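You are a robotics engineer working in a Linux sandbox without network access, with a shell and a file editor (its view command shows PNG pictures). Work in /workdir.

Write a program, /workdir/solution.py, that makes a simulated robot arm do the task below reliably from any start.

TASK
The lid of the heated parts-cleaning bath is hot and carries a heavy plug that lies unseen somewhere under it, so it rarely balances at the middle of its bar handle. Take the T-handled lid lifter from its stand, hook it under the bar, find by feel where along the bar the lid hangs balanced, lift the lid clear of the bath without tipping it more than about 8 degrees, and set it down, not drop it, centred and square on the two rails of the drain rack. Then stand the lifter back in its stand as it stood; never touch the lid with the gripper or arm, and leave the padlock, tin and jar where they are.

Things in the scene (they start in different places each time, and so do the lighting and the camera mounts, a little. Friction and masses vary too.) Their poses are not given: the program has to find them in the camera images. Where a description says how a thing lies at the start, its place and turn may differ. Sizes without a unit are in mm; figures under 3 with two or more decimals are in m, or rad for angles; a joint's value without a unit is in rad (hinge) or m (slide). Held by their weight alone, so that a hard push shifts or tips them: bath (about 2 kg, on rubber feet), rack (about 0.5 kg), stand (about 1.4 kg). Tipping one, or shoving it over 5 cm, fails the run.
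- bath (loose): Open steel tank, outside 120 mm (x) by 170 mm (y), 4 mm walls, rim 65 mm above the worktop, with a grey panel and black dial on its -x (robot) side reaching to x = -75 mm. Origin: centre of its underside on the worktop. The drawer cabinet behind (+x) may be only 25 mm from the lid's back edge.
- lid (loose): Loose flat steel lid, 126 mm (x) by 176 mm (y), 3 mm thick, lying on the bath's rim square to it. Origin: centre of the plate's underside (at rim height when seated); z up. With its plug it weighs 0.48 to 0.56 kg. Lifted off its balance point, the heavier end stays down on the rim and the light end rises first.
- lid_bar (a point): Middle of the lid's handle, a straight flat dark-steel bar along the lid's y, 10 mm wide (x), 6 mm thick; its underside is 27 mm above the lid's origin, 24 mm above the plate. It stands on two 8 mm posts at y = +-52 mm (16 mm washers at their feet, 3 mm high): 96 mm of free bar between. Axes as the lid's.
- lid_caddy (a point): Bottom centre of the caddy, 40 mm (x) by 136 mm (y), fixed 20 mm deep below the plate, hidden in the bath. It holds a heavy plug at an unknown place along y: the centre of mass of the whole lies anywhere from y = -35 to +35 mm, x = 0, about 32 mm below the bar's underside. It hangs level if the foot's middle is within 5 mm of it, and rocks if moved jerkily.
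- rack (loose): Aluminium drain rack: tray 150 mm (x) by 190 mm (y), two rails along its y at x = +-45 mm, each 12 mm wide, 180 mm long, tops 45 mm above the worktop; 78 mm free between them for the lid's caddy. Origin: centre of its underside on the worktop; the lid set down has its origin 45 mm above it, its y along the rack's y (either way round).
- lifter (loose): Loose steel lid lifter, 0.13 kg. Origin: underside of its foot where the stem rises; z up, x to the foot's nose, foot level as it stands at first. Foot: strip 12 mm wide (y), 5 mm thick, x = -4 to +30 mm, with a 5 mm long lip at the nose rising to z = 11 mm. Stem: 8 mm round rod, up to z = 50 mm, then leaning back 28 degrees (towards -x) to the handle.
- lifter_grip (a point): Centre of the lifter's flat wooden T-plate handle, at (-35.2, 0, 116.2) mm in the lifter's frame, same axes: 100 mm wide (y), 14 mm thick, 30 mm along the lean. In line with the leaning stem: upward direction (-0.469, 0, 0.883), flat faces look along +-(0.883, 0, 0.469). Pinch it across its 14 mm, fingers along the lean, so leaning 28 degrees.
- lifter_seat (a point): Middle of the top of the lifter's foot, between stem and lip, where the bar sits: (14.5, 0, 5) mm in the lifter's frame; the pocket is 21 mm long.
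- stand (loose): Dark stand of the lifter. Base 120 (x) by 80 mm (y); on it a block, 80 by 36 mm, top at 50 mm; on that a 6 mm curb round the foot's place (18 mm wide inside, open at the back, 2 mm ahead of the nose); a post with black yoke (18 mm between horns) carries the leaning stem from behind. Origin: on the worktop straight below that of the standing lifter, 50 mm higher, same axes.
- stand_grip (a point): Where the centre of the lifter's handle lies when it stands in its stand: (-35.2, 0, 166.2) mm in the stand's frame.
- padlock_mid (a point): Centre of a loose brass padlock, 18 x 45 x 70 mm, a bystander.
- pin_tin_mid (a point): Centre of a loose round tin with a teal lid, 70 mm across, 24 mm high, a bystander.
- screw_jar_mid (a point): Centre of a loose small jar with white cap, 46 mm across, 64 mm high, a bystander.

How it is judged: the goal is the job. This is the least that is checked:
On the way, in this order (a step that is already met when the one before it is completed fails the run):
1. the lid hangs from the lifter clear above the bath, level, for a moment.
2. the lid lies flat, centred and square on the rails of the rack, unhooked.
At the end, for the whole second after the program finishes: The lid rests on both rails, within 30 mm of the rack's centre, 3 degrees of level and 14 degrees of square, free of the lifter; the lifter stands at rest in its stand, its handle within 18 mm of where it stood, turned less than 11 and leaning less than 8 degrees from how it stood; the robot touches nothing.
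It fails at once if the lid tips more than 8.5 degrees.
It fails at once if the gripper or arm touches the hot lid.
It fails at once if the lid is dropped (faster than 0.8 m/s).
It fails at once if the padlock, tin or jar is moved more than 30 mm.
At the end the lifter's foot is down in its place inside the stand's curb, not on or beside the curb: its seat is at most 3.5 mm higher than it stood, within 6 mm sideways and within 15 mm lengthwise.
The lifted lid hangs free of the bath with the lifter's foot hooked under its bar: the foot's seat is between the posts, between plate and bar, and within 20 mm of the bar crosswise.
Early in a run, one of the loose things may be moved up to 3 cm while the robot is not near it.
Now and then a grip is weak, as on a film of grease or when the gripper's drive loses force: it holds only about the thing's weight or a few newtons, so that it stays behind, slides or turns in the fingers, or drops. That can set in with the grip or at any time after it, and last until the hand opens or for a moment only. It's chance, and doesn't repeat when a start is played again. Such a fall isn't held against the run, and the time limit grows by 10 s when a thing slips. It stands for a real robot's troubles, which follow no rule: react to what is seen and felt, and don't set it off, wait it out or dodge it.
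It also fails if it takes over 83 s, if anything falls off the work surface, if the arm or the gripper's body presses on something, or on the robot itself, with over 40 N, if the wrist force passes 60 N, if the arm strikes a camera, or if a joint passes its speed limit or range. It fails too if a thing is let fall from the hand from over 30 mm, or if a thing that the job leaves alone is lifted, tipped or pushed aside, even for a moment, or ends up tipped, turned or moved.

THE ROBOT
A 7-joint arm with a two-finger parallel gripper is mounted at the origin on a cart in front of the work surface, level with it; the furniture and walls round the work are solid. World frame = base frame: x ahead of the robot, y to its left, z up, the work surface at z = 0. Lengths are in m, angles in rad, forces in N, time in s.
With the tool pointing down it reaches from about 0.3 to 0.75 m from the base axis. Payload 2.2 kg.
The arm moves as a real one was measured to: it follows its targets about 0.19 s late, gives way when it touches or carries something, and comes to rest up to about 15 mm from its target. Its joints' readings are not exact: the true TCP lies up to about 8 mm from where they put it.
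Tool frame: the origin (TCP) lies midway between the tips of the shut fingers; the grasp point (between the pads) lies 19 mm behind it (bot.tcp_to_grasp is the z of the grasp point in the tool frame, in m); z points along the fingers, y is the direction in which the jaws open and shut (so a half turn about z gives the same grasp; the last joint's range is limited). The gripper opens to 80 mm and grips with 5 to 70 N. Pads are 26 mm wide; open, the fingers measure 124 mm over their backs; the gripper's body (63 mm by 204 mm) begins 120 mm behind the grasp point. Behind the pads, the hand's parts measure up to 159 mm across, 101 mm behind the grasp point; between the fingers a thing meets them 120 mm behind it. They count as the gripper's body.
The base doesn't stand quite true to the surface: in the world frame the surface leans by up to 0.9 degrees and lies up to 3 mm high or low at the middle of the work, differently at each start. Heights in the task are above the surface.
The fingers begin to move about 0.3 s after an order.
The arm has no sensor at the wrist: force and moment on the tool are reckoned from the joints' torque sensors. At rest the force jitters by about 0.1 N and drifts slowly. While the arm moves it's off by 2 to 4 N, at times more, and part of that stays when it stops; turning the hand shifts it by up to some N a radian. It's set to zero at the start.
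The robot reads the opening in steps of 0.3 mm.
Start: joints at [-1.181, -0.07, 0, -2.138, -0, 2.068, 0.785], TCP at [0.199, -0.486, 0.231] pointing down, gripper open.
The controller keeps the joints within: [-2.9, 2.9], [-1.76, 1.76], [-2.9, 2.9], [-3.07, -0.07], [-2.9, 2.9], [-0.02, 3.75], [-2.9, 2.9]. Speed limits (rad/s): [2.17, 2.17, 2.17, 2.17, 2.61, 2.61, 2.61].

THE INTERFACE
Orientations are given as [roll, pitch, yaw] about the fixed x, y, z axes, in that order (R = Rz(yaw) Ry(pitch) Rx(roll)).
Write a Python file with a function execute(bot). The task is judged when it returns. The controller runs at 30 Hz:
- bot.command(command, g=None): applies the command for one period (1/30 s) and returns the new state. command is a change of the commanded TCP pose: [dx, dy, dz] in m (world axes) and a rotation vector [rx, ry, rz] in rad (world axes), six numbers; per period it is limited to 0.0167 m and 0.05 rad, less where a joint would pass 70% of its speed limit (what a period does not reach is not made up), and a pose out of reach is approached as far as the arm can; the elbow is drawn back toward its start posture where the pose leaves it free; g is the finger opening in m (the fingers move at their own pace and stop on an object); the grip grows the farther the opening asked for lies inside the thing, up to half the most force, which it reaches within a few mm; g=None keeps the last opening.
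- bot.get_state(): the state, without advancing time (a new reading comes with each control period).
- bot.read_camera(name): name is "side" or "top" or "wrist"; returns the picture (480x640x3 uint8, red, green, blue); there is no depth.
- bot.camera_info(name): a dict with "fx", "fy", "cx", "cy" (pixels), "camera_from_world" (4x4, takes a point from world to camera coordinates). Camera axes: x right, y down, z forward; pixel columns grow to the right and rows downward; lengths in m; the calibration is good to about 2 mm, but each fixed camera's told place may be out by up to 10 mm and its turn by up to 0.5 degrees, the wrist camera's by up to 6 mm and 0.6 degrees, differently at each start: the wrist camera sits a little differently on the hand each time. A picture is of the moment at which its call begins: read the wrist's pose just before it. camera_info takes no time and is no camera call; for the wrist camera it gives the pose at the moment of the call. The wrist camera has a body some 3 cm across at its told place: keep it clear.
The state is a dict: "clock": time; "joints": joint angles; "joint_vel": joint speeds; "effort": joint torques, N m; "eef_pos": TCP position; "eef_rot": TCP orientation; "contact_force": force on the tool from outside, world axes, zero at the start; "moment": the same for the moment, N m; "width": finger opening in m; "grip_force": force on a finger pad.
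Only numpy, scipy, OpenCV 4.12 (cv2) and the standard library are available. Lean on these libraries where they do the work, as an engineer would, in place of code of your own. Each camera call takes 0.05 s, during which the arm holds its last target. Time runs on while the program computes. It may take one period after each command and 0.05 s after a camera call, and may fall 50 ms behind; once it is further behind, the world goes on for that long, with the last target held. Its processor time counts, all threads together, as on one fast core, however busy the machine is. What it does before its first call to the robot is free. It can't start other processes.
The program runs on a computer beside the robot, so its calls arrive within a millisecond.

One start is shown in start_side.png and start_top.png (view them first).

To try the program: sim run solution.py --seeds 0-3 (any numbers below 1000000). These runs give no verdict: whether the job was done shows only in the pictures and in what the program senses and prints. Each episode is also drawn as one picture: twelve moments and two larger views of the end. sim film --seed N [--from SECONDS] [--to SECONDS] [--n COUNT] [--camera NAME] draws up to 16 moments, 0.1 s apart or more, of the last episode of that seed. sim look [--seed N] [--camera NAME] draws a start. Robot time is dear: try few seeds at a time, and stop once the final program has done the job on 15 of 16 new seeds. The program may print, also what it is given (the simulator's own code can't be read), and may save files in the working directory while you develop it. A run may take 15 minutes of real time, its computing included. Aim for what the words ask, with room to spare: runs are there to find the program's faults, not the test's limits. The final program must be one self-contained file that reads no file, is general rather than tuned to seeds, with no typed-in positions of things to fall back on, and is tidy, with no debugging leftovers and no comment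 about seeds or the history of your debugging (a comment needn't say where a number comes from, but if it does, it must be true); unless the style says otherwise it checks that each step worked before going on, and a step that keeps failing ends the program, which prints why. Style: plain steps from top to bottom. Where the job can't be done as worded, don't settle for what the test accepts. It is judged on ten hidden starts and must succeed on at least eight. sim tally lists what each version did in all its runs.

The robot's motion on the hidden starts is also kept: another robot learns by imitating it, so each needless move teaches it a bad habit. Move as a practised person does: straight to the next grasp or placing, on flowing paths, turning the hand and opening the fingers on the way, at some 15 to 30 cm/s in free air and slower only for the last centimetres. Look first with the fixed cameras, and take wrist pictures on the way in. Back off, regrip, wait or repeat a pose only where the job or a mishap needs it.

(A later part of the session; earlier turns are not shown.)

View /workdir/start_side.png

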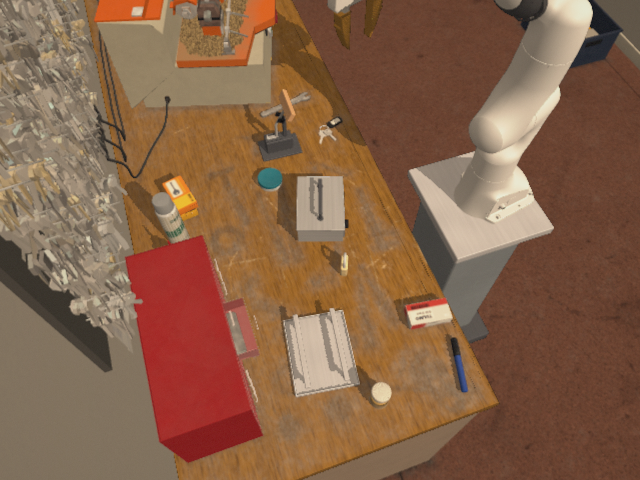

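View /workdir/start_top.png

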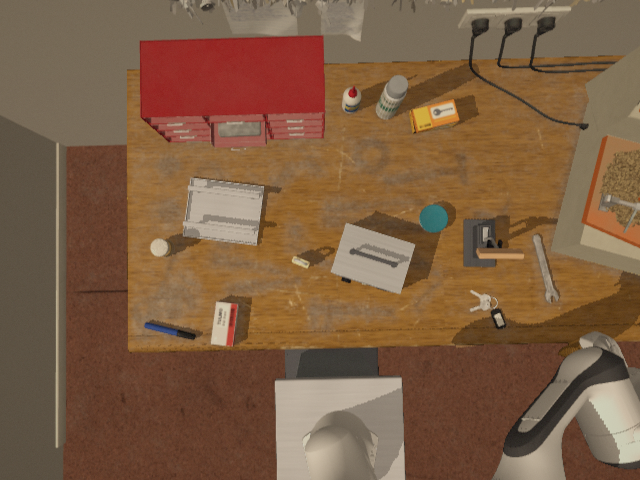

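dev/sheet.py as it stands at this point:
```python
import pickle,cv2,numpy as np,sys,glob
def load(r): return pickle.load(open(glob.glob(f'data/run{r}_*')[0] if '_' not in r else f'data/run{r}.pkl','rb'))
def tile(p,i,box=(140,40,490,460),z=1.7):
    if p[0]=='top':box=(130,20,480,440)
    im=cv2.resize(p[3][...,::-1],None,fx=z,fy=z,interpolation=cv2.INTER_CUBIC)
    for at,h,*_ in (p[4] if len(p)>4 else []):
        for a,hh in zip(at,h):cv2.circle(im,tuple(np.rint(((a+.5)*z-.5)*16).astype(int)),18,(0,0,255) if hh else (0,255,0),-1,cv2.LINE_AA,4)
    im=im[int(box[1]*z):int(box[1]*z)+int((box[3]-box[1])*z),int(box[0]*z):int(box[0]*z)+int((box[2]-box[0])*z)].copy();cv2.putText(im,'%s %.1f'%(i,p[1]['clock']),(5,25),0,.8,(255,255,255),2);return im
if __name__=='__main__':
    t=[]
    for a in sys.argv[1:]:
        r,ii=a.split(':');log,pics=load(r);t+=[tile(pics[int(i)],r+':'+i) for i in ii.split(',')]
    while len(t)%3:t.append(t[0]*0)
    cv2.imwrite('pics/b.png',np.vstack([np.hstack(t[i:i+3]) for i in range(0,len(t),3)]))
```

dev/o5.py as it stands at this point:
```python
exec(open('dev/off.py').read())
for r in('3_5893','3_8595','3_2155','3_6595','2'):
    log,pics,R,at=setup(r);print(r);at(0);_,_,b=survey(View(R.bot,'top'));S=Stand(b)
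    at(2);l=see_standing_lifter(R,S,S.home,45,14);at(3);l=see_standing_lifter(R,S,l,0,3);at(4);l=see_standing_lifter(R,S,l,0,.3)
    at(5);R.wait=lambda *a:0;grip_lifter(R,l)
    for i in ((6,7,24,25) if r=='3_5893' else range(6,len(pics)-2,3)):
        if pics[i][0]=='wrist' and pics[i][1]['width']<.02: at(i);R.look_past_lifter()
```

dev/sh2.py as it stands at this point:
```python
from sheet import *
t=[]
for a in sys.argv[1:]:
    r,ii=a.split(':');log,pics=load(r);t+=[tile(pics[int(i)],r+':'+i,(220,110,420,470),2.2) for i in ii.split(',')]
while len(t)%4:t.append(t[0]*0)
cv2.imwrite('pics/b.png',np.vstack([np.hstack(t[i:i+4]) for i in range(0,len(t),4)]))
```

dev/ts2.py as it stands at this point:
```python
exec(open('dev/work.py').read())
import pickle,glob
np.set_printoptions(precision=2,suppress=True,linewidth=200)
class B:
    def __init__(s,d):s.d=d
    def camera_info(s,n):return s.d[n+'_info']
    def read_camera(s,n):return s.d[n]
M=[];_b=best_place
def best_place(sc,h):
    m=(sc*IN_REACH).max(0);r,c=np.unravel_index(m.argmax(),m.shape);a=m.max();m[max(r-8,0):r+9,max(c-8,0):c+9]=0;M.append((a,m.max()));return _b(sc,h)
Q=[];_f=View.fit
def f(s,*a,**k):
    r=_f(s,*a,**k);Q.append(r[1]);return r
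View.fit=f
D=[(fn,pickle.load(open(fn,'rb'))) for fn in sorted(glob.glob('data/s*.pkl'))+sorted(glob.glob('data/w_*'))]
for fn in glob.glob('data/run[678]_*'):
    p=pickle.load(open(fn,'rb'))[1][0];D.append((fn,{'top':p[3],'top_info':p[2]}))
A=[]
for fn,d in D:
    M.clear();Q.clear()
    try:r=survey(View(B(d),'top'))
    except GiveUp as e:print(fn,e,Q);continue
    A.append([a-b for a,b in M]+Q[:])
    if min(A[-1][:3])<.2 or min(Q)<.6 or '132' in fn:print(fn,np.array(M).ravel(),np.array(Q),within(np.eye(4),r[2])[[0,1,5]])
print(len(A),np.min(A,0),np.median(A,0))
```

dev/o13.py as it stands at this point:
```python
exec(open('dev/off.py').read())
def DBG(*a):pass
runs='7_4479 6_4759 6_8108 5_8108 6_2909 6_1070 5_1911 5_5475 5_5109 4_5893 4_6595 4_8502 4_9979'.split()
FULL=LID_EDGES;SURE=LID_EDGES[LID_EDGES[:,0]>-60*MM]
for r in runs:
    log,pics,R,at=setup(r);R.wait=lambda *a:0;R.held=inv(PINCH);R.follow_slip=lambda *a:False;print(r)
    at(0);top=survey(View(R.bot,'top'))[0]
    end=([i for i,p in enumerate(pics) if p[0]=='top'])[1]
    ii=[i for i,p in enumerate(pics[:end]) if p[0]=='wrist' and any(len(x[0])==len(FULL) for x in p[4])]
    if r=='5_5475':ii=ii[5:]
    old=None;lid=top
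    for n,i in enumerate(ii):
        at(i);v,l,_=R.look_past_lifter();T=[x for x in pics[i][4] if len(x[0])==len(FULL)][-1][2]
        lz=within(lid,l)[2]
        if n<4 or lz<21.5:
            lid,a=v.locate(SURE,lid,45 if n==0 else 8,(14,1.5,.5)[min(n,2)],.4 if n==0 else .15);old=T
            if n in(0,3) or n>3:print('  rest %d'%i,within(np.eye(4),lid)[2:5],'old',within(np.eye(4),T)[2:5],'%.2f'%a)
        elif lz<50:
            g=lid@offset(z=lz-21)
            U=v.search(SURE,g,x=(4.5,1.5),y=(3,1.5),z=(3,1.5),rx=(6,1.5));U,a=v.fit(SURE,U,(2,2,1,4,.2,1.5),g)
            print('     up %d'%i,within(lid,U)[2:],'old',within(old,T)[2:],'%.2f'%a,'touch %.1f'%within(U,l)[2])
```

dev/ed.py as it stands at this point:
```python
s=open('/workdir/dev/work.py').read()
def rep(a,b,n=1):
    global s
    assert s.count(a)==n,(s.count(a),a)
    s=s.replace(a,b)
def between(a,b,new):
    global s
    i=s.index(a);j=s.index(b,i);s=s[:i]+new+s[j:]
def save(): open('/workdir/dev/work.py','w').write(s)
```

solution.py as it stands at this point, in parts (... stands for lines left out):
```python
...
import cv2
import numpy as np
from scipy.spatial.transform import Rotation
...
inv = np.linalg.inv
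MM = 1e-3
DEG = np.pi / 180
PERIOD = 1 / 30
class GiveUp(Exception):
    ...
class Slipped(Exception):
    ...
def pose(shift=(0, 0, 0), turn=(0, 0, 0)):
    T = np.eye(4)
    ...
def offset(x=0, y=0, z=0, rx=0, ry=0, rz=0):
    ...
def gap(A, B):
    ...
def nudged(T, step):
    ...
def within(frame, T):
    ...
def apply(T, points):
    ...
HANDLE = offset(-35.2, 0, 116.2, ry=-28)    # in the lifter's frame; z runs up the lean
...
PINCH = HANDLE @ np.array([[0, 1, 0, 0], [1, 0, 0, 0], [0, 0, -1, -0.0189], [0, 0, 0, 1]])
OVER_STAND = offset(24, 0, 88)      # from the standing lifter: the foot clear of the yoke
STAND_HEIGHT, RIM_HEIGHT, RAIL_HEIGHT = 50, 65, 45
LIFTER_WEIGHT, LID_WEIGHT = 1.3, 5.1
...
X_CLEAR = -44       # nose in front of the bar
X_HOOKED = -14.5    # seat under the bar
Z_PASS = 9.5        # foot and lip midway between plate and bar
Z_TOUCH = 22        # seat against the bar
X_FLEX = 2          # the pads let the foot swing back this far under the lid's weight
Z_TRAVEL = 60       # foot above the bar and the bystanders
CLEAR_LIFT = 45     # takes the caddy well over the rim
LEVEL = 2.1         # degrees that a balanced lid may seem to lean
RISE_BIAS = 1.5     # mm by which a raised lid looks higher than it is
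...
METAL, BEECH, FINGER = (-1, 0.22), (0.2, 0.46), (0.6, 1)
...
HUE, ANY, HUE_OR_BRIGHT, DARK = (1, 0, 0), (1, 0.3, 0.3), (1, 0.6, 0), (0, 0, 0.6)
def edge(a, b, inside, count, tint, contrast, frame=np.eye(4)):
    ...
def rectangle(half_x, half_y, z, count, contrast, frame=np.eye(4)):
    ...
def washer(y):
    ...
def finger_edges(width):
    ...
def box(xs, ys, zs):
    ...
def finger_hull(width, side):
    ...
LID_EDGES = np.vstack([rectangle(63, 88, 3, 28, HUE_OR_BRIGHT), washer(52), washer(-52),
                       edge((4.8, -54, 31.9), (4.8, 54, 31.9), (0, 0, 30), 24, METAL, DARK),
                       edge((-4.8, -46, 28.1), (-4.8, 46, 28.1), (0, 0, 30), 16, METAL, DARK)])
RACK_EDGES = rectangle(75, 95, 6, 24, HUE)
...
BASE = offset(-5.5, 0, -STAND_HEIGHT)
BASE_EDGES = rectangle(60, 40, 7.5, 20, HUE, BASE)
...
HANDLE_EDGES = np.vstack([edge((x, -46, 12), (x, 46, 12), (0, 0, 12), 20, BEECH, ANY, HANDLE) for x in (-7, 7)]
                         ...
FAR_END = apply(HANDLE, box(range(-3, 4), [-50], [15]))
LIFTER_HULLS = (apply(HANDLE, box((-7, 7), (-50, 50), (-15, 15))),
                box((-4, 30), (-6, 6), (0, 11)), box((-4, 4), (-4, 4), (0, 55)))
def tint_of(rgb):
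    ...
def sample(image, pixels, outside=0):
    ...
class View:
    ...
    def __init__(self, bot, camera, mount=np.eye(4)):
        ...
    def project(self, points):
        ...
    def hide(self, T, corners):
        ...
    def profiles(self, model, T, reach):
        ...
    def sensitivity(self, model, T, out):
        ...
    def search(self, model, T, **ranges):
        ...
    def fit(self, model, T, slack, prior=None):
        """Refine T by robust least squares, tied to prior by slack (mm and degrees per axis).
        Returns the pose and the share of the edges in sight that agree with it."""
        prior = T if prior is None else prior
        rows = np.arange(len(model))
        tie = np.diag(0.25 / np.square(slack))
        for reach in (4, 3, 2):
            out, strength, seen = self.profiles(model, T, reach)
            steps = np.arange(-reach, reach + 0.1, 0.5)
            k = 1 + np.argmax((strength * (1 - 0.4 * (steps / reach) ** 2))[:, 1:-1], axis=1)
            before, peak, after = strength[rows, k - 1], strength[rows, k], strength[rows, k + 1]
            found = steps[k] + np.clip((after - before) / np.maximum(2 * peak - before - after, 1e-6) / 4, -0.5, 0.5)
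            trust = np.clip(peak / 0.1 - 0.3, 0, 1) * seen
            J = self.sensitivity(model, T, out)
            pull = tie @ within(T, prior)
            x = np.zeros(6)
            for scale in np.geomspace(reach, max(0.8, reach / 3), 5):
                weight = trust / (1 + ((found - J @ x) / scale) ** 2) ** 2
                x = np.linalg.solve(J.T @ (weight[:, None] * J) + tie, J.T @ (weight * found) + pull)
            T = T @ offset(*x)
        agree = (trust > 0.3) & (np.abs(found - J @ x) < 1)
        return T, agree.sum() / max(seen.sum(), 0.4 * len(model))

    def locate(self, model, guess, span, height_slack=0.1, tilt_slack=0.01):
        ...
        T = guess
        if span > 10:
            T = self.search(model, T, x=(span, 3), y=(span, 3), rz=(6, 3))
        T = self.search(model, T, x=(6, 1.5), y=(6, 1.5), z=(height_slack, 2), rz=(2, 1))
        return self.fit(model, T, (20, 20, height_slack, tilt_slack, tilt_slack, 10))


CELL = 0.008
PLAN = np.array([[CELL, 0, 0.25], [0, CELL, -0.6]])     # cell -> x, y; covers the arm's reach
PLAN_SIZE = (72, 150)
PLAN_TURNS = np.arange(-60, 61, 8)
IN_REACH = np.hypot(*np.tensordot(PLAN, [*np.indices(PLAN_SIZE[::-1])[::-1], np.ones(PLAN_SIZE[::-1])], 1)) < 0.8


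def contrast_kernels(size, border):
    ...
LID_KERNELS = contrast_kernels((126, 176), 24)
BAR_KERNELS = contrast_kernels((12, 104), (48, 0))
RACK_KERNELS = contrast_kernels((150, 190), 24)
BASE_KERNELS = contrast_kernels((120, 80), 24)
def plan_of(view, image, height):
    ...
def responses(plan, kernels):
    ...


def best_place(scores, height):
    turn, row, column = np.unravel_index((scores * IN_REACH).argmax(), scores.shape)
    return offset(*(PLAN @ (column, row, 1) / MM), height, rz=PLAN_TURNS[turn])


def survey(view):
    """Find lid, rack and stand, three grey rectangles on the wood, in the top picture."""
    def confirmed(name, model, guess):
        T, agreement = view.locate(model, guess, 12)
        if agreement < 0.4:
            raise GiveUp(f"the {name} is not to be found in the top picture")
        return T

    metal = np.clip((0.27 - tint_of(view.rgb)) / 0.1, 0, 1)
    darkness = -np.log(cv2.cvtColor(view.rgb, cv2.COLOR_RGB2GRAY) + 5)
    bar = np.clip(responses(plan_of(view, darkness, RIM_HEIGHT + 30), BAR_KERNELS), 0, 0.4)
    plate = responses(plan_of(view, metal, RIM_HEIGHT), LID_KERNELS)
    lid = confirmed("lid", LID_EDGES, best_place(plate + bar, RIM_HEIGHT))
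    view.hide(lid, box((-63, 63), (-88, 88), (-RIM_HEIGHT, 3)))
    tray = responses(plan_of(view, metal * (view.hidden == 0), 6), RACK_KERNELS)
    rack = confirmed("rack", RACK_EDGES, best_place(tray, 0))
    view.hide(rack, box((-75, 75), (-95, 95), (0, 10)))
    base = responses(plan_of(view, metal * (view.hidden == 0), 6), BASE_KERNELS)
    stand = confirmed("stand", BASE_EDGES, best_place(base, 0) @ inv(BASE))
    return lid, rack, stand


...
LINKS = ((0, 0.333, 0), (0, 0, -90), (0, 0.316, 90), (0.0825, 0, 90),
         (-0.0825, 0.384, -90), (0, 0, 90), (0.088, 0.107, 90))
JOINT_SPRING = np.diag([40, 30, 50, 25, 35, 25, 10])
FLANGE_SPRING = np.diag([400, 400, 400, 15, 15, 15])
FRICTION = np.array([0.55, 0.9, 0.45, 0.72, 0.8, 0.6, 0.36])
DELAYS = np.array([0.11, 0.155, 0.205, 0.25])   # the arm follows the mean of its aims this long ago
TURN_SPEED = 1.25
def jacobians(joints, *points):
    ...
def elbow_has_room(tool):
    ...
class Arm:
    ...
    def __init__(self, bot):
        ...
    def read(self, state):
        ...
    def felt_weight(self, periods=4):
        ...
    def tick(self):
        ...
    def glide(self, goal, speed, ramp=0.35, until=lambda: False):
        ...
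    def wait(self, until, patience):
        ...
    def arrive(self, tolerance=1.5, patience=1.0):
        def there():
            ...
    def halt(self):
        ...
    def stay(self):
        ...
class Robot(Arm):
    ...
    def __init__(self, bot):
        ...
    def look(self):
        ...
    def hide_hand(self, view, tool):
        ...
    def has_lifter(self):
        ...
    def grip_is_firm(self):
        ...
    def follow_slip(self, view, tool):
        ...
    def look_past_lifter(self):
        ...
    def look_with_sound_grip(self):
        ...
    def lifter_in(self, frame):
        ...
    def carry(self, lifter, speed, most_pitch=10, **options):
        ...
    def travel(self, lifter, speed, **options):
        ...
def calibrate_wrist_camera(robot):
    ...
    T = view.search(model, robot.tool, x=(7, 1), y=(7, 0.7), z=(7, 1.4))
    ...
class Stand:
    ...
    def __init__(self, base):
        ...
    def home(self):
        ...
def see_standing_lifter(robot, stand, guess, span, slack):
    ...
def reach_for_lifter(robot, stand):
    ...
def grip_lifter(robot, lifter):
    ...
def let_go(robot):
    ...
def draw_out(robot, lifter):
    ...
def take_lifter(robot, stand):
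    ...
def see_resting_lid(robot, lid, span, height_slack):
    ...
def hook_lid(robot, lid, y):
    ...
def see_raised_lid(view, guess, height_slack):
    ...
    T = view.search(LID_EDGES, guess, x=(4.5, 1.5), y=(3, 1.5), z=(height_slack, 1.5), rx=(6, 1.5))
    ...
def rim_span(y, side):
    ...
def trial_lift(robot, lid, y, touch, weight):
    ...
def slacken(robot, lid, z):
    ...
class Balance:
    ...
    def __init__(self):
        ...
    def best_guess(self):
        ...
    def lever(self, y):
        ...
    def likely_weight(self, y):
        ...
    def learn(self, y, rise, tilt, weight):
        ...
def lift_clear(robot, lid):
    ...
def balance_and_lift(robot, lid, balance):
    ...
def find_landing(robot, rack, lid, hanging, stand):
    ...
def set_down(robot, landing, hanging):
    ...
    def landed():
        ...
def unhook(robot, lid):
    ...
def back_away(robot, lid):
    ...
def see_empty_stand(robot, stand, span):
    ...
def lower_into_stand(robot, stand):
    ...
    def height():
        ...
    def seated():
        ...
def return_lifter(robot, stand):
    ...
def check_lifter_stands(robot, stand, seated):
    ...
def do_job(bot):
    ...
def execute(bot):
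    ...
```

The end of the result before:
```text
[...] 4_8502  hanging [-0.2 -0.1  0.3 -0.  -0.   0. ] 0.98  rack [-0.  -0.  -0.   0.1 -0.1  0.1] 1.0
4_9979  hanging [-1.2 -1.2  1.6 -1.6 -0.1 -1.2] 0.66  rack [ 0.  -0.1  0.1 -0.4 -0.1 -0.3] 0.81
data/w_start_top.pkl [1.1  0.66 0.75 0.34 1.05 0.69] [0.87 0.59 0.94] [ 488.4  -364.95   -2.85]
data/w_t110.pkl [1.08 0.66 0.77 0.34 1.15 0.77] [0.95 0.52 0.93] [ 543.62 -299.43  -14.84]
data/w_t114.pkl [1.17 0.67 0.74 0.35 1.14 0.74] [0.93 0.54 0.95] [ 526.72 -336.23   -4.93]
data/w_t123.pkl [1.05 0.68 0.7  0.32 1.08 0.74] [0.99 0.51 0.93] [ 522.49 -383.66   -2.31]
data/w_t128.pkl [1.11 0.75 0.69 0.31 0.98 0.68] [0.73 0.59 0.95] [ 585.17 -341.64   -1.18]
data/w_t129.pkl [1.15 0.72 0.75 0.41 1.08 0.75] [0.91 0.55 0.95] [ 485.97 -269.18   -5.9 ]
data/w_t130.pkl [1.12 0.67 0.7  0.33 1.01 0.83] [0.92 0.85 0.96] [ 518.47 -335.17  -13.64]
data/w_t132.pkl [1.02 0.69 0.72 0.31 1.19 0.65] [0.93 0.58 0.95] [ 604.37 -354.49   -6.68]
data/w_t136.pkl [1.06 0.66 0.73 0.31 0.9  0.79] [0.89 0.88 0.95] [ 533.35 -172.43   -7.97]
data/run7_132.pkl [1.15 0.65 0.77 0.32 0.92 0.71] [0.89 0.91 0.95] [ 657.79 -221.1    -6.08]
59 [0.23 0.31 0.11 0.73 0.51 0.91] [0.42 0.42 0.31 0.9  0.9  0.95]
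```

```bash
cd /workdir && export OPENBLAS_NUM_THREADS=1; sed -i 's/M.append((a,m.max()))/r,c=np.unravel_index(m.argmax(),m.shape);W[:]=[PLAN@(c,r,1)];M.append((a,m.max()))/; s/^M=\[\];/M=[];W=[];/; s/if min(A\[-1\]\[:3\])<.2 or min(Q)<.6 or/if min(A[-1][:3])<.25 or/; s/print(fn,np.array(M)/print(fn,W,np.array(M)/' dev/ts2.py; python3 dev/ts2.py; cat > dev/o15.py <<'E'
exec(open('dev/off.py').read())
from sheet import tile
def DBG(*a):pass
t=[]
for r,i in (('6_4759',7),('6_4759',14),('6_4759',15),('4_5893',27),('4_9979',13),('4_9979',14)):
    log,pics,R,at=setup(r);R.wait=lambda *a:0;R.held=inv(PINCH);R.follow_slip=lambda *a:False
    at(i);v,l,_=R.look_past_lifter();T=[x for x in pics[i][4] if len(x[0])==len(LID_EDGES)][-1][2];m=LID_EDGES_FROM_HAND
    T=see_raised_lid(v,T);o,st,seen=v.profiles(m,T,2);ok=(st[:,2:7].max(1)>.06)&(np.abs(st.argmax(1)-4)<=2)
    a=v.project(apply(T,m[:,:3]));t.append(tile(pics[i][:4]+([(a[seen],~ok[seen])],),r,(190,30,450,300),2.3))
cv2.imwrite('pics/b.png',np.vstack([np.hstack(t[:3]),np.hstack(t[3:])]))
E
python3 dev/o15.py
```

View /workdir/pics/b.png

```text
data/s2.pkl [array([ 0.51, -0.59])] [1.03 0.65 0.74 0.34 1.   0.78] [0.88 0.95 0.94] [ 531.29 -358.96   -1.04]
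data/s9.pkl [array([ 0.51, -0.59])] [1.15 0.64 0.79 0.34 1.04 0.8 ] [0.97 0.96 0.96] [ 515.6  -369.72  -17.83]
data/w_t101.pkl [array([ 0.51, -0.59])] [1.11 0.68 0.77 0.32 1.04 0.82] [0.91 0.77 0.95] [ 552.72 -324.81  -16.17]
data/w_t102.pkl [array([ 0.5 , -0.59])] [1.   0.77 0.72 0.33 1.09 0.74] [0.89 0.73 0.96] [ 614.01 -289.58   -2.45]
data/w_t113.pkl [array([ 0.5 , -0.59])] [1.11 0.66 0.71 0.32 1.   0.77] [0.93 0.97 0.96] [ 557.04 -305.9    -4.98]
data/w_t116.pkl [array([0.31, 0.3 ])] [1.14 0.52 0.68 0.31 0.86 0.65] [0.93 0.98 0.91] [ 534.03 -232.42   -1.71]
data/w_t117.pkl [array([ 0.5 , -0.59])] [1.1  0.66 0.76 0.31 0.94 0.71] [0.88 0.82 0.95] [ 606.98 -250.34   -9.27]
data/w_t118.pkl [array([ 0.51, -0.59])] [1.07 0.65 0.75 0.35 1.   0.76] [0.9  0.84 0.95] [ 552.83 -396.04  -13.26]
data/w_t125.pkl [array([0.31, 0.3 ])] [1.01 0.54 0.78 0.31 0.87 0.65] [0.95 0.96 0.94] [ 635.81 -255.63  -19.27]
data/w_t126.pkl [array([ 0.51, -0.59])] [1.06 0.64 0.73 0.34 0.95 0.74] [0.88 0.82 0.93] [ 508.3  -299.2   -23.19]
data/w_t127.pkl [array([ 0.5 , -0.59])] [0.99 0.61 0.71 0.31 0.93 0.72] [0.92 0.9  0.94] [ 524.52 -210.27  -11.  ]
data/w_t130.pkl [array([ 0.51, -0.59])] [1.12 0.67 0.7  0.33 1.01 0.83] [0.92 0.85 0.96] [ 518.47 -335.17  -13.64]
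data/w_t132.pkl [array([0.31, 0.3 ])] [1.02 0.69 0.72 0.31 1.19 0.65] [0.93 0.58 0.95] [ 604.37 -354.49   -6.68]
data/w_t136.pkl [array([ 0.5 , -0.59])] [1.06 0.66 0.73 0.31 0.9  0.79] [0.89 0.88 0.95] [ 533.35 -172.43   -7.97]
data/w_t138.pkl [array([0.31, 0.3 ])] [1.   0.51 0.73 0.34 0.84 0.64] [0.88 0.94 0.95] [ 571.56 -389.07  -18.41]
data/run6_2909.pkl [array([ 0.5 , -0.58])] [1.04 0.59 0.75 0.3  1.04 0.82] [0.93 0.95 0.96] [ 622.45 -252.7   -14.2 ]
data/run6_1070.pkl [array([ 0.51, -0.59])] [1.09 0.63 0.67 0.32 0.98 0.73] [0.88 0.76 0.93] [ 488.74 -245.97  -12.57]
data/run7_132.pkl [array([ 0.51, -0.6 ])] [1.15 0.65 0.77 0.32 0.92 0.71] [0.89 0.91 0.95] [ 657.79 -221.1    -6.08]
59 [0.23 0.31 0.11 0.73 0.51 0.91] [0.42 0.42 0.31 0.9  0.9  0.95]
```

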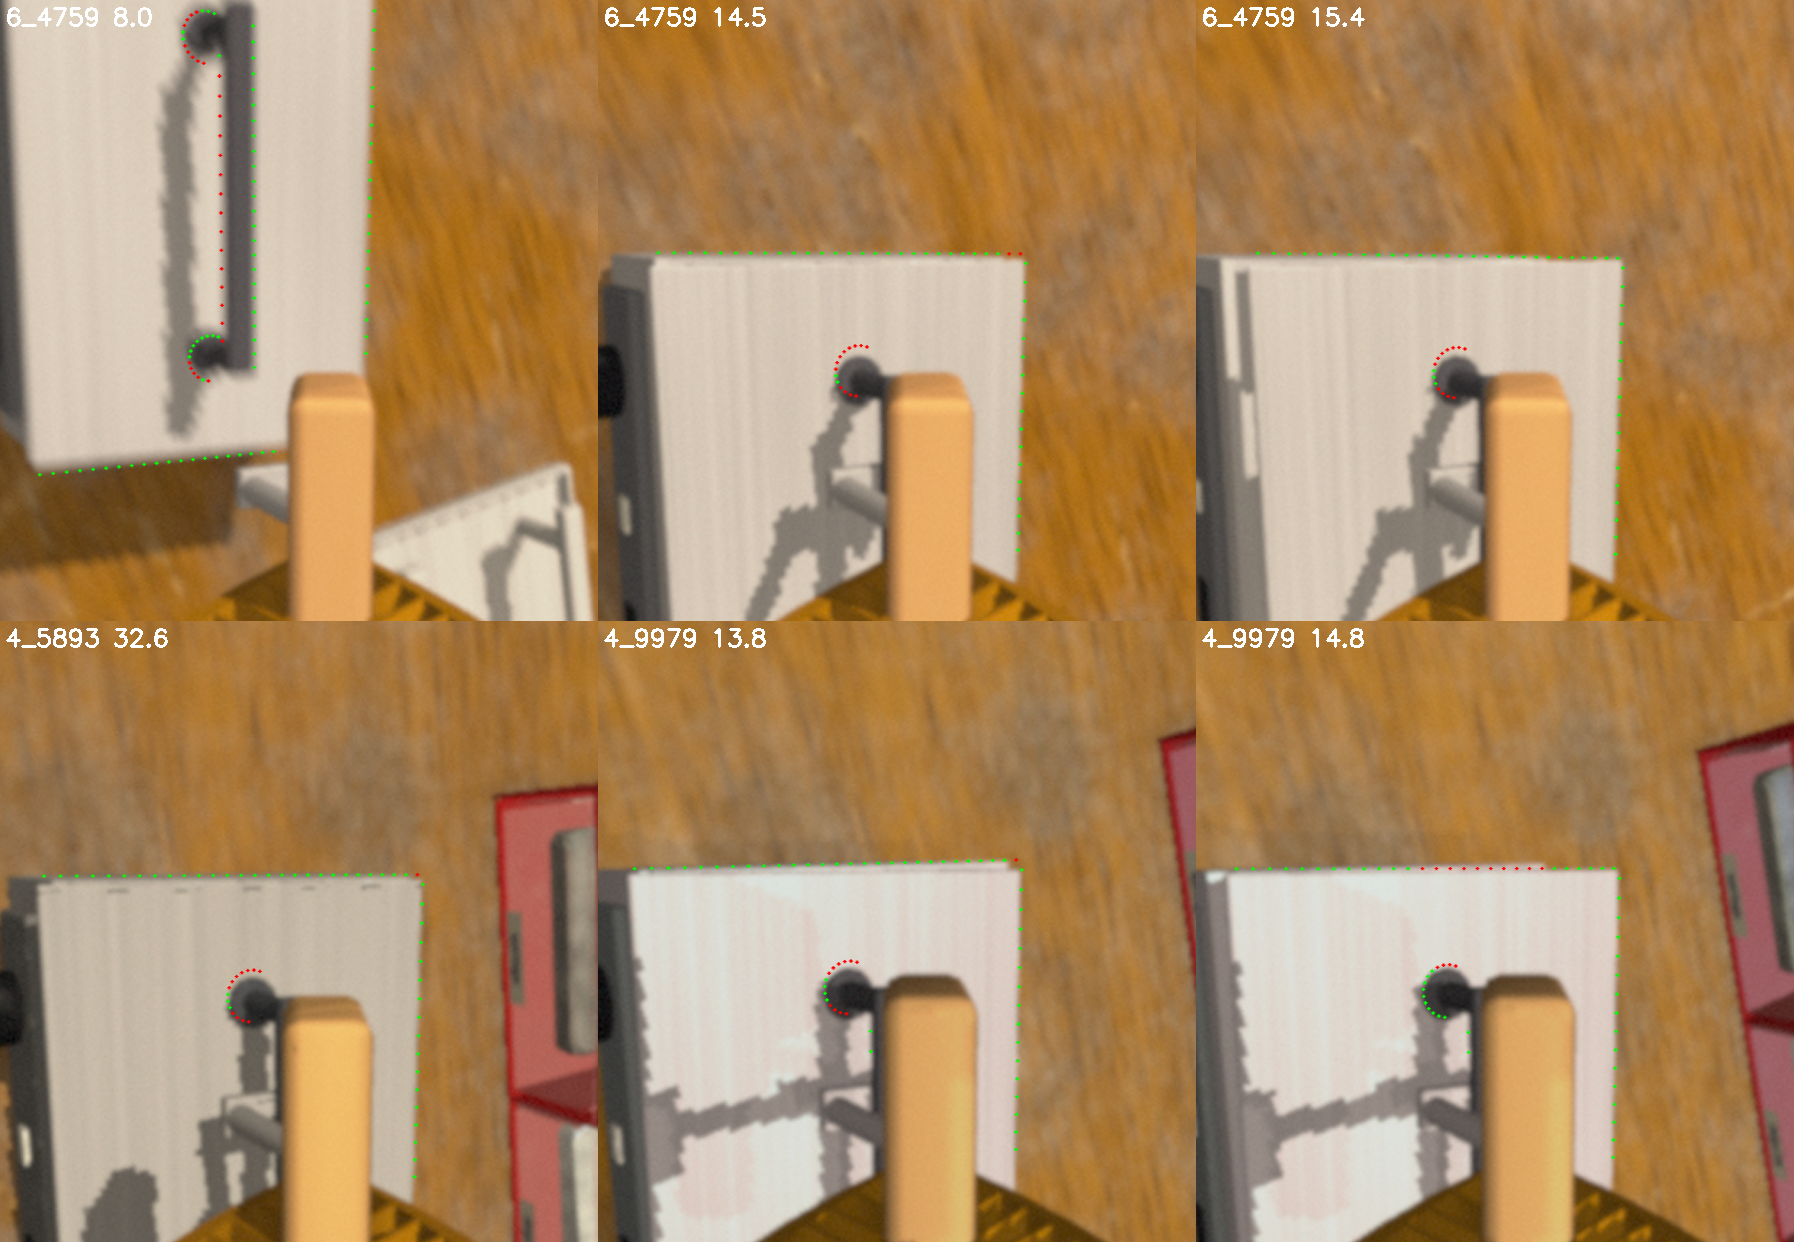

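```bash
cd /workdir && export OPENBLAS_NUM_THREADS=1; python3 - <<'E'
exec(open('dev/ed.py').read())
rep('''# Seen from the hand, the plate's near edge is easily confused with the bath's panel below it.
LID_EDGES_FROM_HAND = LID_EDGES[LID_EDGES[:, 0] > -62 * MM]
''','')
rep('''CELL = 0.008
''','''def plain_lid_edges(view, lid):
    """The lid's edges, less those of the plate that the camera looks in under: these are easily
    confused with edges of the bath."""
    camera = inv(view.from_world @ lid)[:2, 3]
    points = LID_EDGES[:, :2]
    outermost = np.abs(points) > np.array([62, 87]) * MM
    return LID_EDGES[~(outermost & (camera * np.sign(points) > np.abs(points) - 10 * MM)).any(1)]


CELL = 0.008
''')
rep("view.locate(LID_EDGES_FROM_HAND, lid, span, height_slack, 0.4 if span > 10 else 0.15)","view.locate(plain_lid_edges(view, lid), lid, span, height_slack, 0.4 if span > 10 else 0.15)")
rep('''    T = view.search(LID_EDGES_FROM_HAND, guess, x=(4.5, 1.5), y=(3, 1.5), z=(3, 1.5), rx=(6, 1.5))
    T, agreement = view.fit(LID_EDGES_FROM_HAND, T, (2, 2, 1, 4, 0.2, 1.5), guess)''','''    model = plain_lid_edges(view, guess)
    T = view.search(model, guess, x=(4.5, 1.5), y=(4.5, 1.5), z=(3, 1.5), rx=(6, 1.5))
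    T, agreement = view.fit(model, T, (2, 2, 1, 4, 0.2, 0.25), guess)''')
rep('''        found = view.search(LID_EDGES_FROM_HAND, lid, x=(36, 1))
        found, agreement = view.fit(LID_EDGES_FROM_HAND, found, (5, 1, 0.5, 0.2, 0.2, 1))''','''        model = plain_lid_edges(view, lid)
        found = view.search(model, lid, x=(36, 1), y=(4, 2))
        found, agreement = view.fit(model, found, (5, 1, 0.5, 0.2, 0.2, 1))''')
rep("0.4 * len(model)","0.3 * len(model)")
between("def best_place(","def survey",'''def best_places(scores, height):
    """The three best places on a map that lie apart from each other, best first."""
    scores = scores * IN_REACH
    for _ in range(3):
        turn, row, column = np.unravel_index(scores.argmax(), scores.shape)
        yield offset(*(PLAN @ (column, row, 1) / MM), height, rz=PLAN_TURNS[turn])
        scores[:, max(row - 5, 0):row + 6, max(column - 5, 0):column + 6] = 0


''')
between("    def confirmed(","    metal = np.clip",'''    def confirmed(name, model, guesses, least_agreement):
        for guess in guesses:
            T, agreement = view.locate(model, guess, 12)
            if agreement > least_agreement:
                return T
        raise GiveUp(f"the {name} is not to be found in the top picture")

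''')
rep("best_place(plate + bar, RIM_HEIGHT))","best_places(plate + bar, RIM_HEIGHT), 0.5)")
rep("best_place(tray, 0))","best_places(tray, 0), 0.4)")
rep("best_place(base + handle, 0) @ inv(BASE))","(T @ inv(BASE) for T in best_places(base + handle, 0)), 0.75)")
save()
s=open('dev/o13.py').read()
s=s.replace("v.locate(SURE,","v.locate(plain_lid_edges(v,lid),").replace("U=v.search(SURE,g,x=(4.5,1.5),y=(3,1.5),z=(3,1.5),rx=(6,1.5));U,a=v.fit(SURE,U,(2,2,1,4,.2,1.5),g)","U=see_raised_lid(v,g);a=Q[0]").replace("def DBG(*a):pass","Q=[0]\ndef DBG(*a):Q[0]=a[-1]").replace("'touch %.1f'%within(U,l)[2])","'touch %.1f'%within(U,l)[2],'y %.1f'%within(U,l)[1],len(plain_lid_edges(v,g)))").replace("7_4479 ","").replace("lz<50","lz<80").replace("'6_4759 ","'5_4759 6_4759 ").replace("r=='5_5475'","r in('5_5475','5_4759')")
open('dev/o13.py','w').write(s)
E
python3 dev/o13.py
cat > dev/ts2.py <<'E'
exec(open('dev/work.py').read())
import pickle,glob
np.set_printoptions(precision=2,suppress=True,linewidth=200)
class B:
    def __init__(s,d):s.d=d
    def camera_info(s,n):return s.d[n+'_info']
    def read_camera(s,n):return s.d[n]
Q=[];_f=View.fit
def f(s,*a,**k):
    r=_f(s,*a,**k);Q.append(r[1]);return r
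View.fit=f
D=[(fn,pickle.load(open(fn,'rb'))) for fn in sorted(glob.glob('data/s*.pkl'))+sorted(glob.glob('data/w_*'))]
for fn in glob.glob('data/run[6789]_*'):
    p=pickle.load(open(fn,'rb'))[1][0];D.append((fn,{'top':p[3],'top_info':p[2]}))
A=[]
for fn,d in D:
    Q.clear();v=View(B(d),'top');r=survey(v);n=len(Q);v.locate(BASE_EDGES,offset(506,-600,50,rz=-16),12);v.locate(BASE_EDGES,offset(315,300,50),12)
    if n>3:print(fn,Q)
    else:A.append(Q[:])
print(len(A),np.min(A,0),np.max(A,0))
E
python3 dev/ts2.py
```

```text
5_4759
  rest 22 [69.4  0.  -0.8] old [67.1 -0.9 -1.9] 0.61
  rest 25 [69.  -0.3 -0.8] old [65.9 -0.6 -1.1] 0.93
     up 26 [ 3.6 -5.6 -0.3  0.7] old [ 8.  -5.1 -0.3  1. ] 0.75 touch 19.0 y -1.6 152
  rest 27 [69.3 -0.2 -0.8] old [65.8 -0.3 -1.4] 0.80
  rest 28 [69.6 -0.2 -0.9] old [70.4  0.6 -1.3] 0.81
     up 29 [41.9  0.2 -0.2  0.1] old [39.  -0.2 -1.  -0. ] 0.83 touch 19.4 y 21.4 124
6_4759
  rest 7 [63.7 -0.2 -1.2] old [66.4 -0.6 -1.9] 0.72
  rest 10 [66.5 -0.4 -1.2] old [65.3 -0.9 -1.3] 0.90
     up 11 [ 6.2 -4.1  0.  -0.1] old [ 6.  -3.4 -0.   0.4] 0.92 touch 22.0 y 1.5 124
  rest 12 [66.5 -0.4 -1.2] old [65.7 -1.  -1.4] 0.92
     up 13 [ 4.9 -0.2  0.2 -0.1] old [ 4.7 -1.1  0.1 -0.6] 0.73 touch 22.6 y 22.3 124
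     up 14 [ 9.8 -0.3  0.2 -0.1] old [ 9.6 -1.1  0.2 -0.5] 0.81 touch 23.0 y 22.3 124
     up 15 [45.7 -0.3  0.1 -0.1] old [43.7 -1.6 -0.3 -0.8] 0.78 touch 22.1 y 22.2 124
6_8108
  rest 7 [70.2 -0.4 -0.1] old [70.5 -0.4 -0.1] 0.97
  rest 10 [71.6 -0.3 -0.1] old [71.6 -0.1 -0. ] 1.00
     up 11 [ 5.  -3.1  0.1  0. ] old [ 5.6 -3.3  0.3 -0. ] 0.99 touch 20.7 y -0.3 152
  rest 12 [71.7 -0.3 -0.1] old [71.6 -0.1 -0.2] 1.00
     up 13 [ 4.2  2.9 -0.  -0. ] old [ 4.8  2.7  0.1 -0.1] 0.83 touch 19.7 y 21.7 124
  rest 14 [71.6 -0.3 -0.1] old [71.8 -0.3 -0.2] 0.81
     up 15 [ 4.   2.7 -0.  -0. ] old [5.6 2.8 0.4 0.3] 0.89 touch 20.5 y 11.6 124
  rest 16 [71.8 -0.3 -0.2] old [72.1 -0.5 -0.2] 0.86
     up 17 [ 3.4 -0.6  0.1 -0. ] old [ 4.9 -0.5  0.6  0.1] 0.94 touch 21.1 y 6.9 124
     up 18 [ 7.6 -0.5  0.   0. ] old [ 9.2 -0.4  0.6  0.2] 0.94 touch 21.0 y 6.9 124
     up 19 [43.  -0.6  0.  -0. ] old [42.5 -0.  -0.1  0.3] 0.94 touch 21.0 y 6.9 124
5_8108
  rest 8 [70.3 -0.5 -0.1] old [70.5 -0.4 -0.1] 0.98
  rest 11 [71.8 -0.4 -0.1] old [71.8 -0.2 -0. ] 1.00
     up 12 [ 2.5 -1.1  0.5  0.1] old [ 3.5 -1.1  1.1  0.1] 0.98 touch 23.0 y 0.6 152
     up 13 [ 4.7 -2.5  0.5  0. ] old [ 5.8 -2.7  1.   0.1] 0.97 touch 23.3 y 0.9 152
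  rest 14 [71.8 -0.3 -0.1] old [71.8 -0.2 -0.2] 0.97
     up 15 [ 3.9  1.3  0.  -0. ] old [ 4.9  1.   0.5 -0. ] 0.81 touch 21.1 y 24.2 124
59 [0.73 0.51 0.91 0.4  0.36] [0.99 1.   0.96 0.51 0.41]
Traceback (most recent call last):
  File "/workdir/dev/o13.py", line 22, in <module>
    print('     up %d'%i,within(lid,U)[2:],'old',within(old,T)[2:],'%.2f'%a,'touch %.1f'%within(U,l)[2],'y %.1f'%within(U,l)[1],len(plain_lid_edges(v,g)))
                         ~~~~~~^^^^^^^
  File "<string>", line 52, in within
ValueError: matmul: Input operand 1 does not have enough dimensions (has 0, gufunc core with signature (n?,k),(k,m?)->(n?,m?) requires 1)
```

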